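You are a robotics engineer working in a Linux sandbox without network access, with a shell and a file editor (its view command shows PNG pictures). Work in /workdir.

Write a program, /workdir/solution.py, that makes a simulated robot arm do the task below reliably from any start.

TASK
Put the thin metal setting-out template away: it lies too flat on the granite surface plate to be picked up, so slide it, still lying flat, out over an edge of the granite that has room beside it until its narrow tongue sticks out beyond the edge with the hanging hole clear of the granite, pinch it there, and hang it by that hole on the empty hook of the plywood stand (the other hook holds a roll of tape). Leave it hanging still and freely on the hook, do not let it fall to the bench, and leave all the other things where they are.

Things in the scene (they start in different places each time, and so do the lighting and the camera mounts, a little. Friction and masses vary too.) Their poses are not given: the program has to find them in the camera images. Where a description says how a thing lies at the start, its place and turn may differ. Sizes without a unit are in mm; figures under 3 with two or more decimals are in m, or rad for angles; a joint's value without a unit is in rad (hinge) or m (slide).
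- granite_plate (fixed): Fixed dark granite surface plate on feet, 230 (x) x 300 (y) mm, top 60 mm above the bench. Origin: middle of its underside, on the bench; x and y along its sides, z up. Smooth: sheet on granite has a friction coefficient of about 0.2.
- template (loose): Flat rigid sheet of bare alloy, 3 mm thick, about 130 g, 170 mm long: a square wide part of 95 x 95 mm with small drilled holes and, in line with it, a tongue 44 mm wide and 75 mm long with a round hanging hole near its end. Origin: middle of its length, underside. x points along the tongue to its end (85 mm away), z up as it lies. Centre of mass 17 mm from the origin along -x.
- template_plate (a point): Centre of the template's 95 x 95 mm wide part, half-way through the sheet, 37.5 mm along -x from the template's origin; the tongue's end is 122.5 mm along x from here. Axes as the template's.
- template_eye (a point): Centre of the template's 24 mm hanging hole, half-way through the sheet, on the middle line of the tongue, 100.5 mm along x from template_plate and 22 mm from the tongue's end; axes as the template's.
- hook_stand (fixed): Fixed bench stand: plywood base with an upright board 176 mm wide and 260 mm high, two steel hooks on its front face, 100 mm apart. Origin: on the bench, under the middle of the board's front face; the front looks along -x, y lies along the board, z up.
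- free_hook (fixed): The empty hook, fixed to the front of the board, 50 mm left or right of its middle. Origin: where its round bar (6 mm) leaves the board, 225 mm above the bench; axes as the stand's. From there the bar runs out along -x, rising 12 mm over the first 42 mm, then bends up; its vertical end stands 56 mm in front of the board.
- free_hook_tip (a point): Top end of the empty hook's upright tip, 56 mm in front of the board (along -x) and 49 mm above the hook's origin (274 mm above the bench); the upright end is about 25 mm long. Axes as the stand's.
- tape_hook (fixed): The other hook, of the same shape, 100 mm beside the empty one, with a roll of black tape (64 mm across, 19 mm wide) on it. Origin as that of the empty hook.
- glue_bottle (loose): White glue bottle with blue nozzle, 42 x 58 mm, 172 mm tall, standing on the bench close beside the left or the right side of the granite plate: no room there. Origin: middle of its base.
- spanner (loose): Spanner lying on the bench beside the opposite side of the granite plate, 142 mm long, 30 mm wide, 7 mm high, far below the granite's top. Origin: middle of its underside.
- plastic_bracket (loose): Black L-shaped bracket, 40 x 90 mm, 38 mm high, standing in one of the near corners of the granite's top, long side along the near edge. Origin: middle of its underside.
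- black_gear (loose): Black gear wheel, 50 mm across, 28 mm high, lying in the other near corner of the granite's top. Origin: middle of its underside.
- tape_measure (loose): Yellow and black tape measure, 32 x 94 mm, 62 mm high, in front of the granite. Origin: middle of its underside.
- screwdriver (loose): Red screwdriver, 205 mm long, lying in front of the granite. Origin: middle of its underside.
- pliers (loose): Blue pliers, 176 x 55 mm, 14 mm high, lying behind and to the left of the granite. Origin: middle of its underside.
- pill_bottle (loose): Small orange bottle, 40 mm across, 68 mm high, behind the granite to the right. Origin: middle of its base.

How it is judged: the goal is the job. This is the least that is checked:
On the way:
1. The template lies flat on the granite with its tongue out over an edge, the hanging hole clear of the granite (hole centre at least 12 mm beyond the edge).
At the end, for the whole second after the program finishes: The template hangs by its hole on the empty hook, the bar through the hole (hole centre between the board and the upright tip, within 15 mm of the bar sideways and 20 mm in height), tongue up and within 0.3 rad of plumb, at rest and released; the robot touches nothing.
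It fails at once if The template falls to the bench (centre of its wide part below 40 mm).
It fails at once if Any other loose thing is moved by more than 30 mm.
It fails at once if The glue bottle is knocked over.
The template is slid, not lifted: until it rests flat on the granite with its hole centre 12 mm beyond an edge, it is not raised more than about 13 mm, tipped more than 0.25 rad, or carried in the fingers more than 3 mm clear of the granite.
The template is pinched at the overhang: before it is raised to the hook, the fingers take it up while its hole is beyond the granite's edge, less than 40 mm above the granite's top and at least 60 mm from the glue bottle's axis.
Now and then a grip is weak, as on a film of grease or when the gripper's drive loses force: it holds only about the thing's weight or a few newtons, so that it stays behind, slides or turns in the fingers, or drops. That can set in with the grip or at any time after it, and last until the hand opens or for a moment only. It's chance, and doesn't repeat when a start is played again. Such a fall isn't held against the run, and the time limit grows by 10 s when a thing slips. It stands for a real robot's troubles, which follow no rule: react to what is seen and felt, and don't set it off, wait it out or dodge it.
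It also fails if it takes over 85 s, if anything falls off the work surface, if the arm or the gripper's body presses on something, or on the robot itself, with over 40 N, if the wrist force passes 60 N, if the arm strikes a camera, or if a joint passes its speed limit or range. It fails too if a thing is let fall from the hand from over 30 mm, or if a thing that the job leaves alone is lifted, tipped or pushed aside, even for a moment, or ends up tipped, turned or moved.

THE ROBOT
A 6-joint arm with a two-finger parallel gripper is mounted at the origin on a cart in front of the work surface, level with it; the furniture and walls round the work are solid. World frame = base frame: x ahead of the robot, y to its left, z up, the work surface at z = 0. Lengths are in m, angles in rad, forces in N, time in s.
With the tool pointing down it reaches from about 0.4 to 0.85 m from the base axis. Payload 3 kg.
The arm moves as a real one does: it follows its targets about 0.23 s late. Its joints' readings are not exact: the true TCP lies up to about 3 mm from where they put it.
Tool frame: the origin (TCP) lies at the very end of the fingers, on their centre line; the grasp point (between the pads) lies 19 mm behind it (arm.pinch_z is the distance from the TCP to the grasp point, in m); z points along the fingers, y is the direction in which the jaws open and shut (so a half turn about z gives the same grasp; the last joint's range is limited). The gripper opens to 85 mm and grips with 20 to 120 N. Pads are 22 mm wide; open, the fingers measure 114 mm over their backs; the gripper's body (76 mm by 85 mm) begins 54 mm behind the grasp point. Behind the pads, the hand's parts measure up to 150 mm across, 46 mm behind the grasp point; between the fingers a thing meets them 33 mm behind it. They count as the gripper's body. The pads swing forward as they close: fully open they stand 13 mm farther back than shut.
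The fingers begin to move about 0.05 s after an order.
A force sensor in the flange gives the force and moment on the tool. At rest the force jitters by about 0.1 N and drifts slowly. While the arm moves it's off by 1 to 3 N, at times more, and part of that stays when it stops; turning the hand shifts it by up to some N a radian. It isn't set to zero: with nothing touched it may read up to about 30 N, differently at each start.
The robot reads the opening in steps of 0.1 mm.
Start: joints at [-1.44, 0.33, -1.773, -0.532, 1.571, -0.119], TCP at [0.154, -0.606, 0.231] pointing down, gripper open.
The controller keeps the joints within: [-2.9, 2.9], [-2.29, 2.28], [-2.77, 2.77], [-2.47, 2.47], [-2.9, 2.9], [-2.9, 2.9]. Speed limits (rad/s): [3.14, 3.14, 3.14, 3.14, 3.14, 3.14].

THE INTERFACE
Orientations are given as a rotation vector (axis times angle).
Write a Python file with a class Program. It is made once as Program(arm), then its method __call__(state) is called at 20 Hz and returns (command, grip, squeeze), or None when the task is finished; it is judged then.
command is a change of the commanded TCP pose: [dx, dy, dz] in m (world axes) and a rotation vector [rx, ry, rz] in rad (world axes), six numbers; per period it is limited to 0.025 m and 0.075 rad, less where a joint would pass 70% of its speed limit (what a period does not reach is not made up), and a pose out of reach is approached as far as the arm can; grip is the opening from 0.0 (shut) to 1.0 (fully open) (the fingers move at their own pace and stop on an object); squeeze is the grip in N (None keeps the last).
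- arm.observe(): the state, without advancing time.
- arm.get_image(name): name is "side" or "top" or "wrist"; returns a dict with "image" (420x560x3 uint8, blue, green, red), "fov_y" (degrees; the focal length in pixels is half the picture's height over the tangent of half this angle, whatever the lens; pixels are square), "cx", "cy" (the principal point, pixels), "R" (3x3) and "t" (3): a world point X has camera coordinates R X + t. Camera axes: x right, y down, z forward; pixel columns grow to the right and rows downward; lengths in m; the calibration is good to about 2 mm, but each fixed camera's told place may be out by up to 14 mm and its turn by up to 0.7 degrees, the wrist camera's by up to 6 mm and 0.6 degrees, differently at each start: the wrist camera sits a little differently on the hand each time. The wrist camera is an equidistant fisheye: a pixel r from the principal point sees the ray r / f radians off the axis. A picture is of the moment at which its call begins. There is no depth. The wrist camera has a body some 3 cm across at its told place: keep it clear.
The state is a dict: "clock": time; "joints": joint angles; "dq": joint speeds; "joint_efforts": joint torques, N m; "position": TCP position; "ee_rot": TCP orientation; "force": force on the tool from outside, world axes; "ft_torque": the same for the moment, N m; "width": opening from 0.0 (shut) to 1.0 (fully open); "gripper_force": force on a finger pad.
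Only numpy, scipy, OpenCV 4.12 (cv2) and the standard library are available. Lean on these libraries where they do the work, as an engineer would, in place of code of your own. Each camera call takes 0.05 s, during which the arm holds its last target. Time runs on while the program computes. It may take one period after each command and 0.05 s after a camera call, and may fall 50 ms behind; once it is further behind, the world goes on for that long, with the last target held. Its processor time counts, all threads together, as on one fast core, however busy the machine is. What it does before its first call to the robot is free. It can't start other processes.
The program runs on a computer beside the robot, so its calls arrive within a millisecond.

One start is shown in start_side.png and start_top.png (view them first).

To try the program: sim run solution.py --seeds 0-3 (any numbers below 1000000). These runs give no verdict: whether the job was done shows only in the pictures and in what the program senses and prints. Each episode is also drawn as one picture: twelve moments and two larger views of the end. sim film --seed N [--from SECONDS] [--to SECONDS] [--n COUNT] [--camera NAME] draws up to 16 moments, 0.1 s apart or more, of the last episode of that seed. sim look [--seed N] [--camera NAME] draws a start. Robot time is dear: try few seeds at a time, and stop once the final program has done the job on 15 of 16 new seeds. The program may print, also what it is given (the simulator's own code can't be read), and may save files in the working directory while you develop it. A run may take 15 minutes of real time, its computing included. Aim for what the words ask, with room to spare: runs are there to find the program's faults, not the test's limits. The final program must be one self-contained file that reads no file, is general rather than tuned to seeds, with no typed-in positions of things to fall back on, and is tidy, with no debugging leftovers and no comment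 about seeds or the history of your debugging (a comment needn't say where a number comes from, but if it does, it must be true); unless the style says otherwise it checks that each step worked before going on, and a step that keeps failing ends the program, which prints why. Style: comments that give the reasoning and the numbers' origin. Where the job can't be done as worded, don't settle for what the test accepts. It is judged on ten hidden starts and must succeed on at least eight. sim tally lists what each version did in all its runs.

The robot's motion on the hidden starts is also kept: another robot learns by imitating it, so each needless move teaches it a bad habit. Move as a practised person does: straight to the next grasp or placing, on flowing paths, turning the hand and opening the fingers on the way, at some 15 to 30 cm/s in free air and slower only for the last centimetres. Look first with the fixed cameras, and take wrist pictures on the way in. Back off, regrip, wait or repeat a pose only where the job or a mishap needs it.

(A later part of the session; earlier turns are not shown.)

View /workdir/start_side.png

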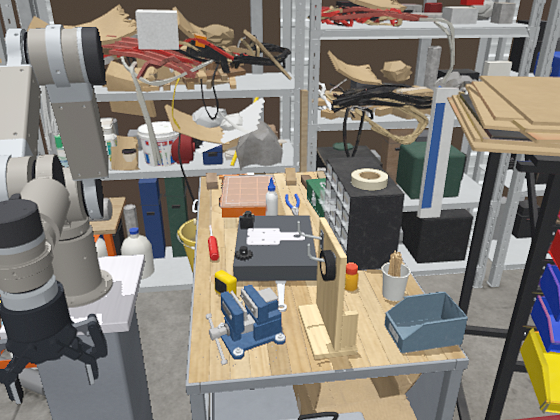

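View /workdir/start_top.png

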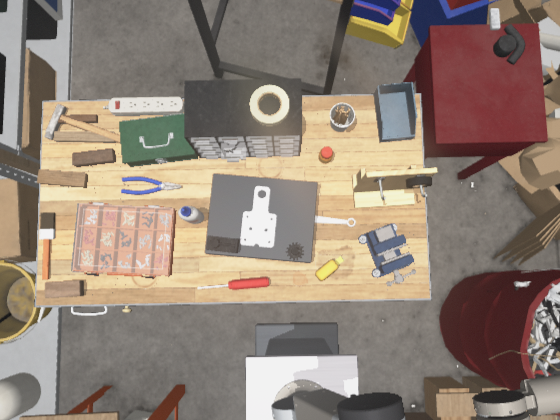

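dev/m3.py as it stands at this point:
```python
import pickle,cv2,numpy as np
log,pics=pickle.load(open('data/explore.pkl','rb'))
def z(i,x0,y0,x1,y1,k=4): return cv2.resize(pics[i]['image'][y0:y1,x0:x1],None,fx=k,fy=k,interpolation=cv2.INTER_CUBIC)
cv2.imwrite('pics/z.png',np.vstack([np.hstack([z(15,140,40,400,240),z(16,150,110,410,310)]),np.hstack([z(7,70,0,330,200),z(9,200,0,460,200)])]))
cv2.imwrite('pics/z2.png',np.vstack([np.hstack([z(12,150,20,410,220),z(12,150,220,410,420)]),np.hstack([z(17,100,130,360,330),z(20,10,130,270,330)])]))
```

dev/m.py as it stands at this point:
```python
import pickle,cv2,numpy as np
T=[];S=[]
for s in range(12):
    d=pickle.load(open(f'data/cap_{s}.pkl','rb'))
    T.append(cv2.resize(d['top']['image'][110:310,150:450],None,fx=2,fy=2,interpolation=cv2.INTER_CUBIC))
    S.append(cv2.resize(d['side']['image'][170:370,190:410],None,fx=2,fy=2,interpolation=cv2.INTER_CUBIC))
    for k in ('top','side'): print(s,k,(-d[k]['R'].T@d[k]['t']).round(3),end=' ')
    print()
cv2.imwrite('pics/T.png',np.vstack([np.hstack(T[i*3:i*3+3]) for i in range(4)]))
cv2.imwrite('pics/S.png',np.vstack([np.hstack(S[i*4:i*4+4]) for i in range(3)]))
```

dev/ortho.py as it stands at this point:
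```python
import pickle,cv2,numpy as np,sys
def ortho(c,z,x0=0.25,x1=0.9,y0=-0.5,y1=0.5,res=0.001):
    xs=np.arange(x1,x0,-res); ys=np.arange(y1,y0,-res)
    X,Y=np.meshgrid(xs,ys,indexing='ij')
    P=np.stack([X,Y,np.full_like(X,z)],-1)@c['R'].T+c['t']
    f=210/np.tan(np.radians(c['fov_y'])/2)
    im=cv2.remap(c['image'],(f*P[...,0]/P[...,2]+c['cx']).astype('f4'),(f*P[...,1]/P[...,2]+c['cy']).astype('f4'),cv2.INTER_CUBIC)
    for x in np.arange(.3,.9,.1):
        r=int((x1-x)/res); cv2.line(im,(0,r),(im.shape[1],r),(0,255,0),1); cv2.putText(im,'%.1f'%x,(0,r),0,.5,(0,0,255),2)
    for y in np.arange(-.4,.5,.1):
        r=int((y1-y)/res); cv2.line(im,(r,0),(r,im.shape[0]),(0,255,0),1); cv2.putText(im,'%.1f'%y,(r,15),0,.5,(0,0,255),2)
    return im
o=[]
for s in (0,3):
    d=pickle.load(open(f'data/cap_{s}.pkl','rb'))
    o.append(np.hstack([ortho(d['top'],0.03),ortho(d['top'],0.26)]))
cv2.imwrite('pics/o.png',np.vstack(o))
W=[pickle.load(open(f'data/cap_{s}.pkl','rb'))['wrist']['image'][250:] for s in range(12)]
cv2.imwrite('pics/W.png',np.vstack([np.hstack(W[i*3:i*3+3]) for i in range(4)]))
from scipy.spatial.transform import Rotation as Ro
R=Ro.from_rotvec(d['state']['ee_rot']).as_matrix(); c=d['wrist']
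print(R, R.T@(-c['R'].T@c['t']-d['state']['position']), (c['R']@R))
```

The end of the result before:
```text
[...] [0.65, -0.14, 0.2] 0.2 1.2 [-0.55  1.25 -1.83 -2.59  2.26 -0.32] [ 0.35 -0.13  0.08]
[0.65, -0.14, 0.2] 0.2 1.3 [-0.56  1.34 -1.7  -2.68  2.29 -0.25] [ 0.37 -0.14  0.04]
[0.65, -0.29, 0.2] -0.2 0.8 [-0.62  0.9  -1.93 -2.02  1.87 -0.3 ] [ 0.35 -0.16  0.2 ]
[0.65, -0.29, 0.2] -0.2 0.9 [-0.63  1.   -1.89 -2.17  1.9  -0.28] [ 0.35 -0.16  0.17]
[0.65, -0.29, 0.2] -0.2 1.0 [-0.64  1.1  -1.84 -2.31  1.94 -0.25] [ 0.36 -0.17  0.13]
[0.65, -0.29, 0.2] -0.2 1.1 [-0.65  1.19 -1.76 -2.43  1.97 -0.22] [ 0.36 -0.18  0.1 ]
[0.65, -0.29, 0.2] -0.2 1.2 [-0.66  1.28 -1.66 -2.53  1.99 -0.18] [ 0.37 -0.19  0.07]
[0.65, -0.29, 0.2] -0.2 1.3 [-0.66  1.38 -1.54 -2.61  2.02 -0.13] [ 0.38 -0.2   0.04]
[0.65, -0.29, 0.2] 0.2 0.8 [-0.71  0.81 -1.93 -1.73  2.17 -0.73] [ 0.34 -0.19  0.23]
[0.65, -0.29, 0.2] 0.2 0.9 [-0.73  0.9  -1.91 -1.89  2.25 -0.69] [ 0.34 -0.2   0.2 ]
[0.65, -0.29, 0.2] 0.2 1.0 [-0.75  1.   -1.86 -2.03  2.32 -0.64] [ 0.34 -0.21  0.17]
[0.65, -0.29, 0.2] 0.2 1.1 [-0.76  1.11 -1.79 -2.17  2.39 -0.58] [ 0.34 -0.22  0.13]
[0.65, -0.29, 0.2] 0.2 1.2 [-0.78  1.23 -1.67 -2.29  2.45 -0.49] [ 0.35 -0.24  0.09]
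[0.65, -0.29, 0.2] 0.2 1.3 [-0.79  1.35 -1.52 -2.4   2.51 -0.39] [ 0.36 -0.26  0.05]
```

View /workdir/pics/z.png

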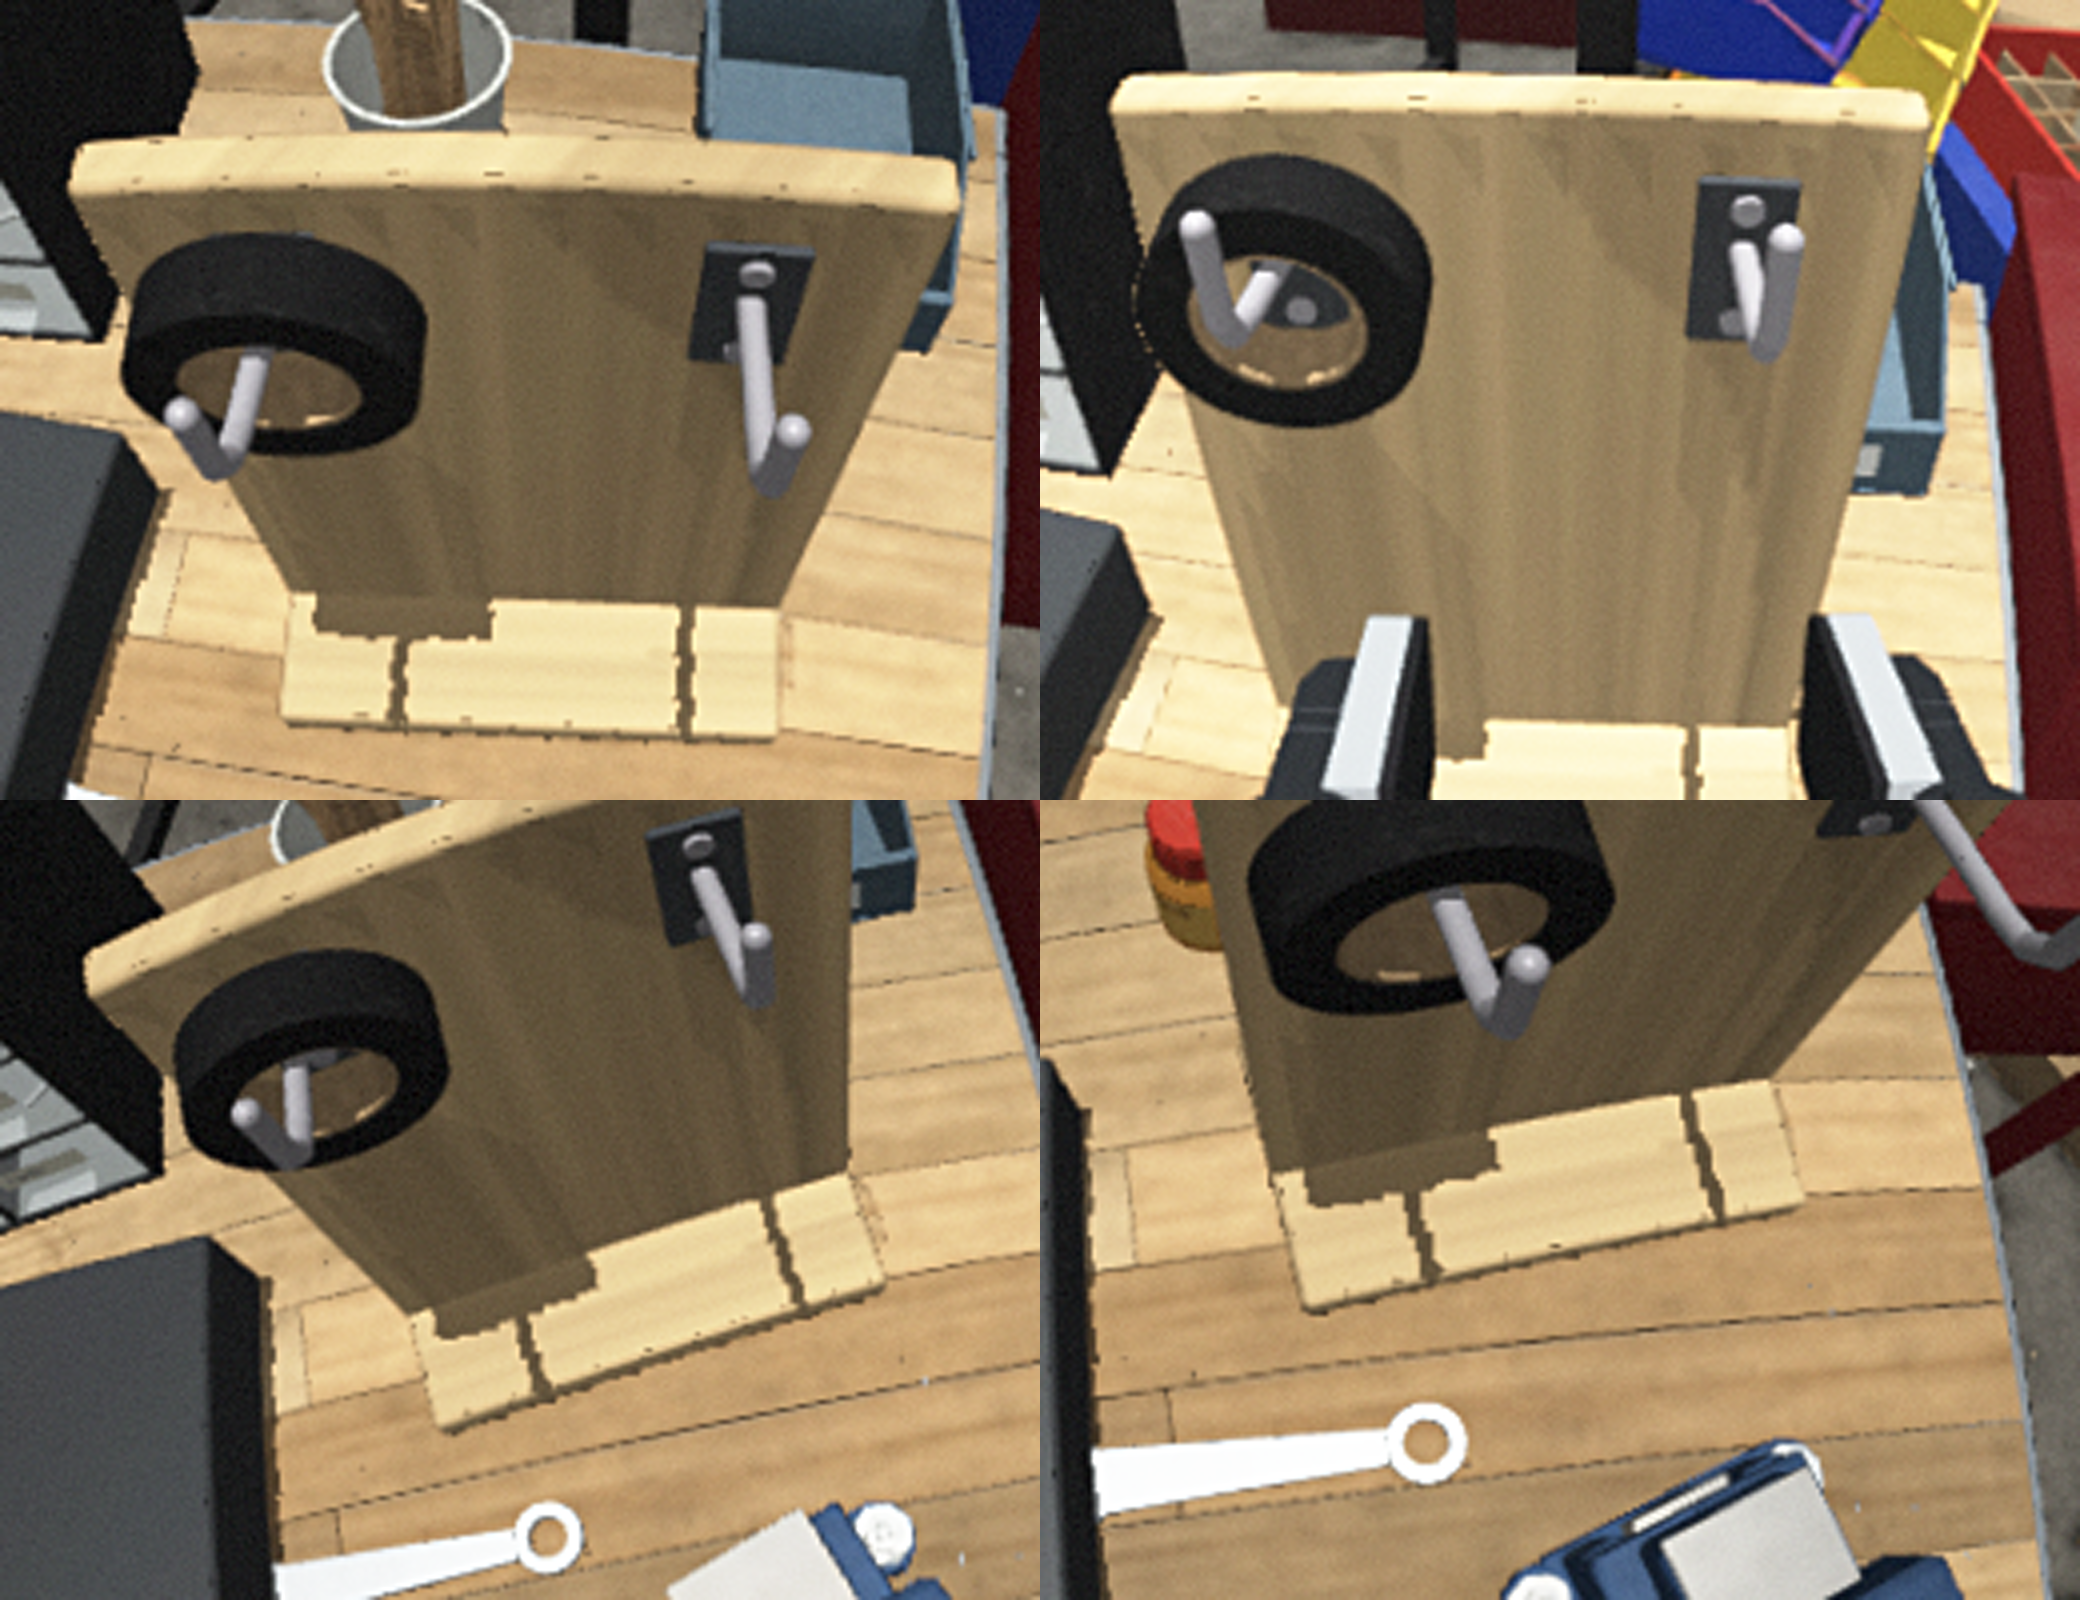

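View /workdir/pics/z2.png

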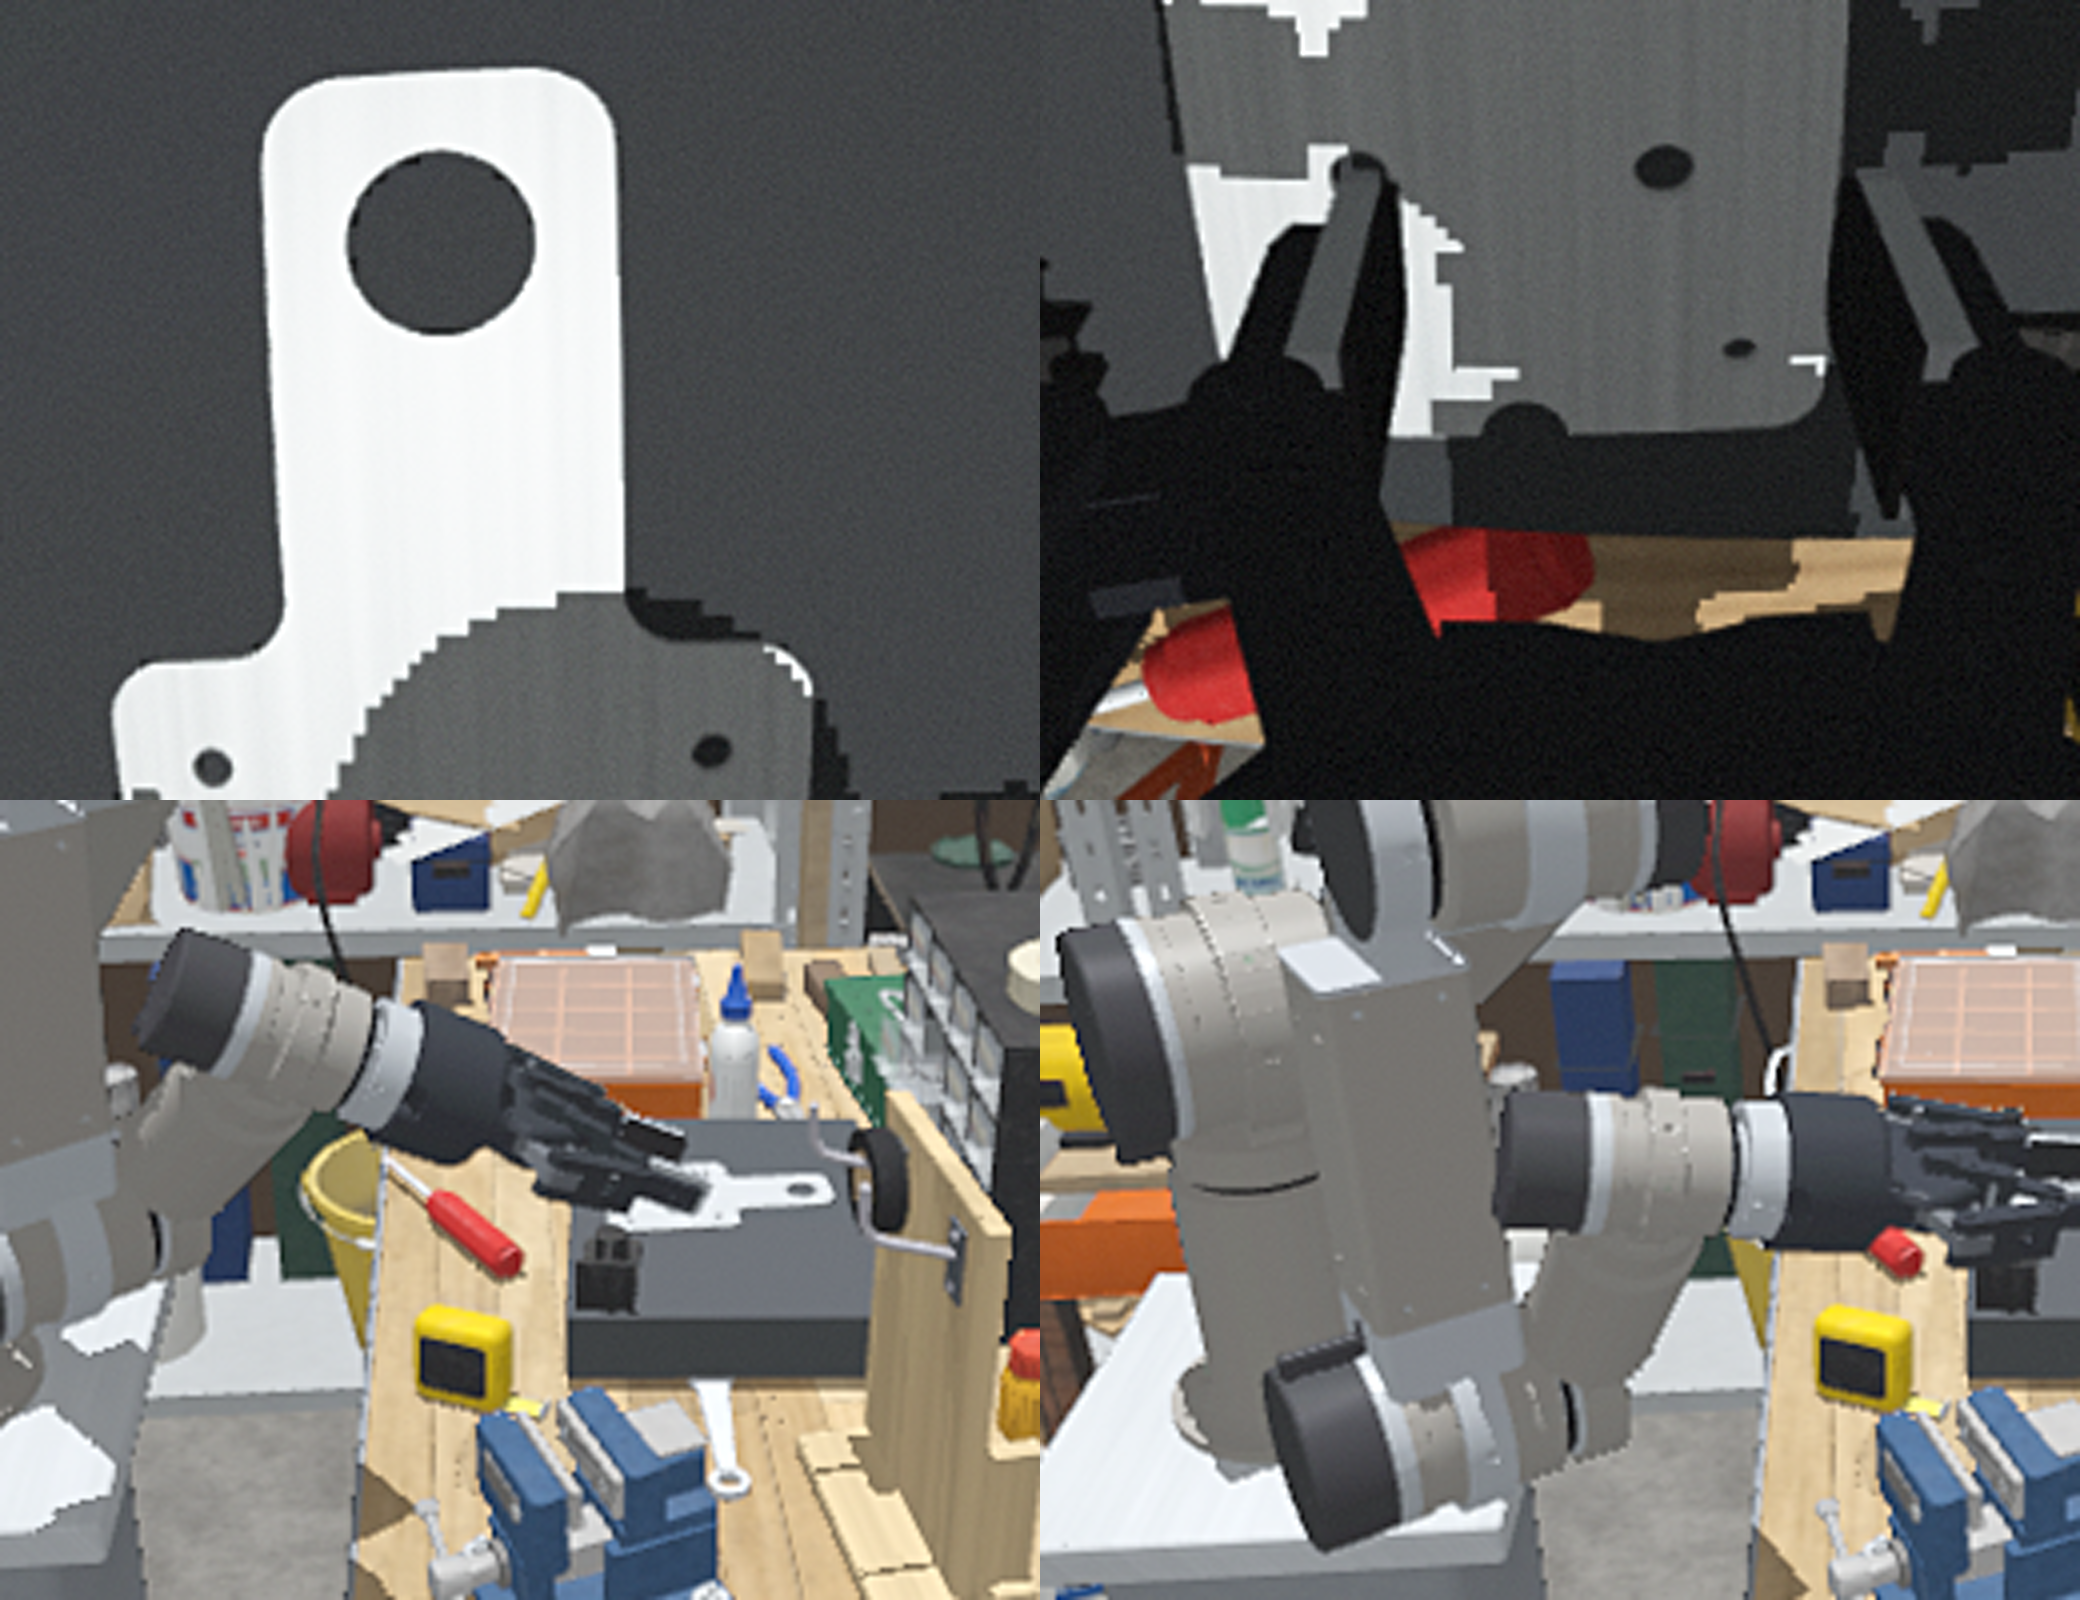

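```bash
cd /workdir; cat > dev/cam.py <<'E'
import numpy as np,cv2
def proj(c,X,fish=None):
    fish=c.get('name')=='wrist' if fish is None else fish
    P=np.asarray(X,float)@c['R'].T+c['t']; f=210/np.tan(np.radians(c['fov_y'])/2)
    if fish:
        r=np.hypot(P[...,0],P[...,1]); k=f*np.arctan2(r,P[...,2])/r
    else: k=f/P[...,2]
    return P[...,:2]*k[...,None]+[c['cx'],c['cy']]
def plane(c,o,a,b,w,h,res,fish=None):
    I,J=np.meshgrid(np.arange(h),np.arange(w),indexing='ij')
    X=np.array(o)+I[...,None]*res*np.array(a)+J[...,None]*res*np.array(b)
    u=proj(c,X,fish).astype('f4'); return cv2.remap(c['image'],u[...,0],u[...,1],cv2.INTER_CUBIC)
E
cat > dev/m4.py <<'E'
import pickle,cv2,numpy as np
from cam import *
log,pics=pickle.load(open('data/explore.pkl','rb'))
rows=[]
for z in (.07,.08,.09,.10,.11,.12):
    a,b=[cv2.cvtColor(plane(pics[i],[.56,-.12,z],[-1,0,0],[0,-1,0],440,480,.0005),cv2.COLOR_BGR2GRAY) for i in (7,10)]
    im=np.dstack([a,b,b]); cv2.putText(im,str(z),(5,20),0,.7,(0,0,255),2); rows.append(im)
cv2.imwrite('pics/v.png',np.vstack([np.hstack(rows[:3]),np.hstack(rows[3:])]))
t=plane(pics[12],[.66,.18,.063],[-1,0,0],[0,-1,0],750,1000,.0002)
cv2.imwrite('pics/t.png',t)
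E
python3 dev/m4.py; rm pics/look*; for s in $(seq 100 147); do sim look --seed $s --camera top >/dev/null; mv pics/look_*.png data/top_$s.png; done; ls data | head -70
```

View /workdir/pics/v.png

View /workdir/pics/t.png

```text
cap_0.pkl
cap_1.pkl
cap_10.pkl
cap_11.pkl
cap_2.pkl
cap_3.pkl
cap_4.pkl
cap_5.pkl
cap_6.pkl
cap_7.pkl
cap_8.pkl
cap_9.pkl
explore.pkl
top_100.png
top_101.png
top_102.png
top_103.png
top_104.png
top_105.png
top_106.png
top_107.png
top_108.png
top_109.png
top_110.png
top_111.png
top_112.png
top_113.png
top_114.png
top_115.png
top_116.png
top_117.png
top_118.png
top_119.png
top_120.png
top_121.png
top_122.png
top_123.png
top_124.png
top_125.png
top_126.png
top_127.png
top_128.png
top_129.png
top_130.png
top_131.png
top_132.png
top_133.png
top_134.png
top_135.png
top_136.png
top_137.png
top_138.png
top_139.png
top_140.png
top_141.png
top_142.png
top_143.png
top_144.png
top_145.png
top_146.png
top_147.png
```

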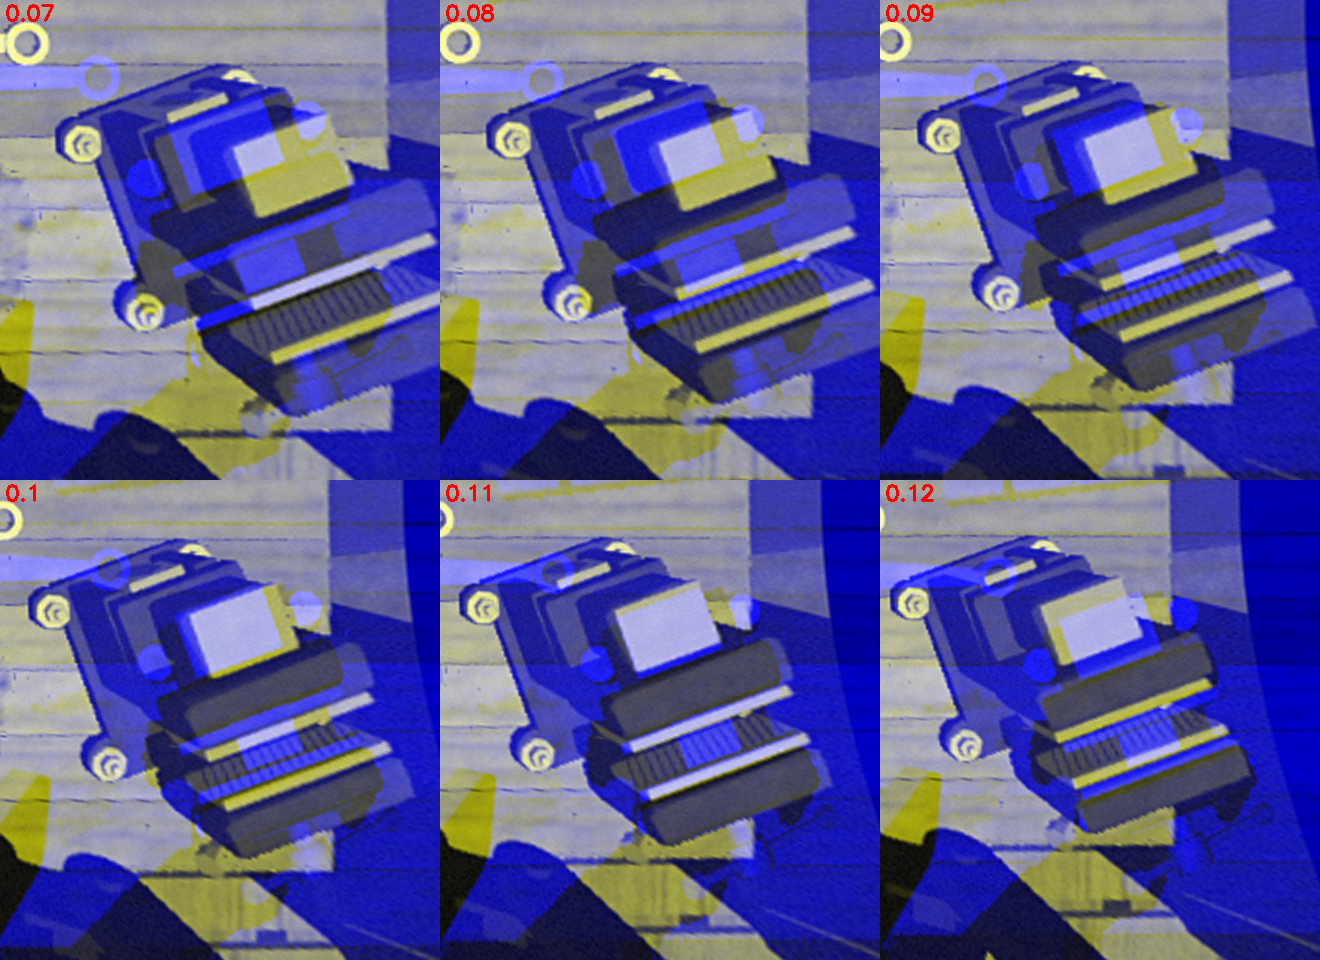

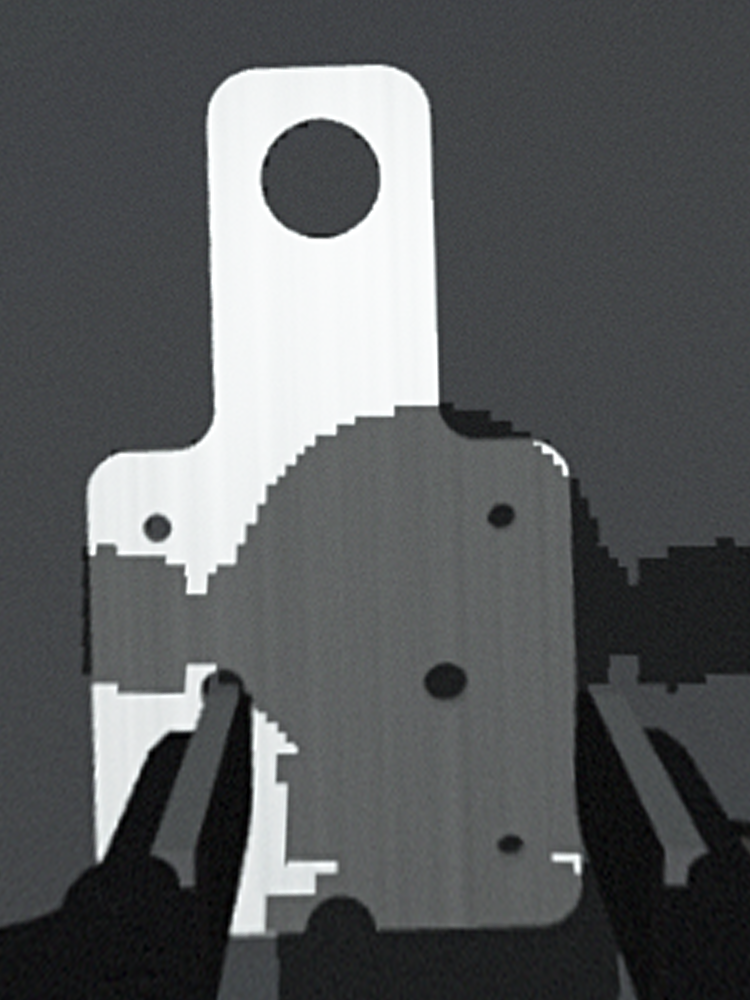

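```bash
cd /workdir; cat > dev/m5.py <<'E'
import pickle,cv2,numpy as np
I=[cv2.resize(cv2.imread(f'data/top_{s}.png')[140:290,270:460],None,fx=1.7,fy=1.7,interpolation=cv2.INTER_CUBIC) for s in range(100,148)]
for s,im in enumerate(I): cv2.putText(im,str(s+100),(5,20),0,.6,(0,0,255),2)
cv2.imwrite('pics/T.png',np.vstack([np.hstack(I[i:i+6]) for i in range(0,48,6)]))
W=[cv2.resize((255*(pickle.load(open(f'data/cap_{s}.pkl','rb'))['wrist']['image'][250:400,140:460]/255)**.6).astype('u1'),None,fx=3,fy=3,interpolation=cv2.INTER_CUBIC) for s in (0,1,4,7,10,11)]
cv2.imwrite('pics/W.png',np.vstack([np.hstack(W[i*2:i*2+2]) for i in range(3)]))
E
python3 dev/m5.py
```

View /workdir/pics/T.png

View /workdir/pics/W.png

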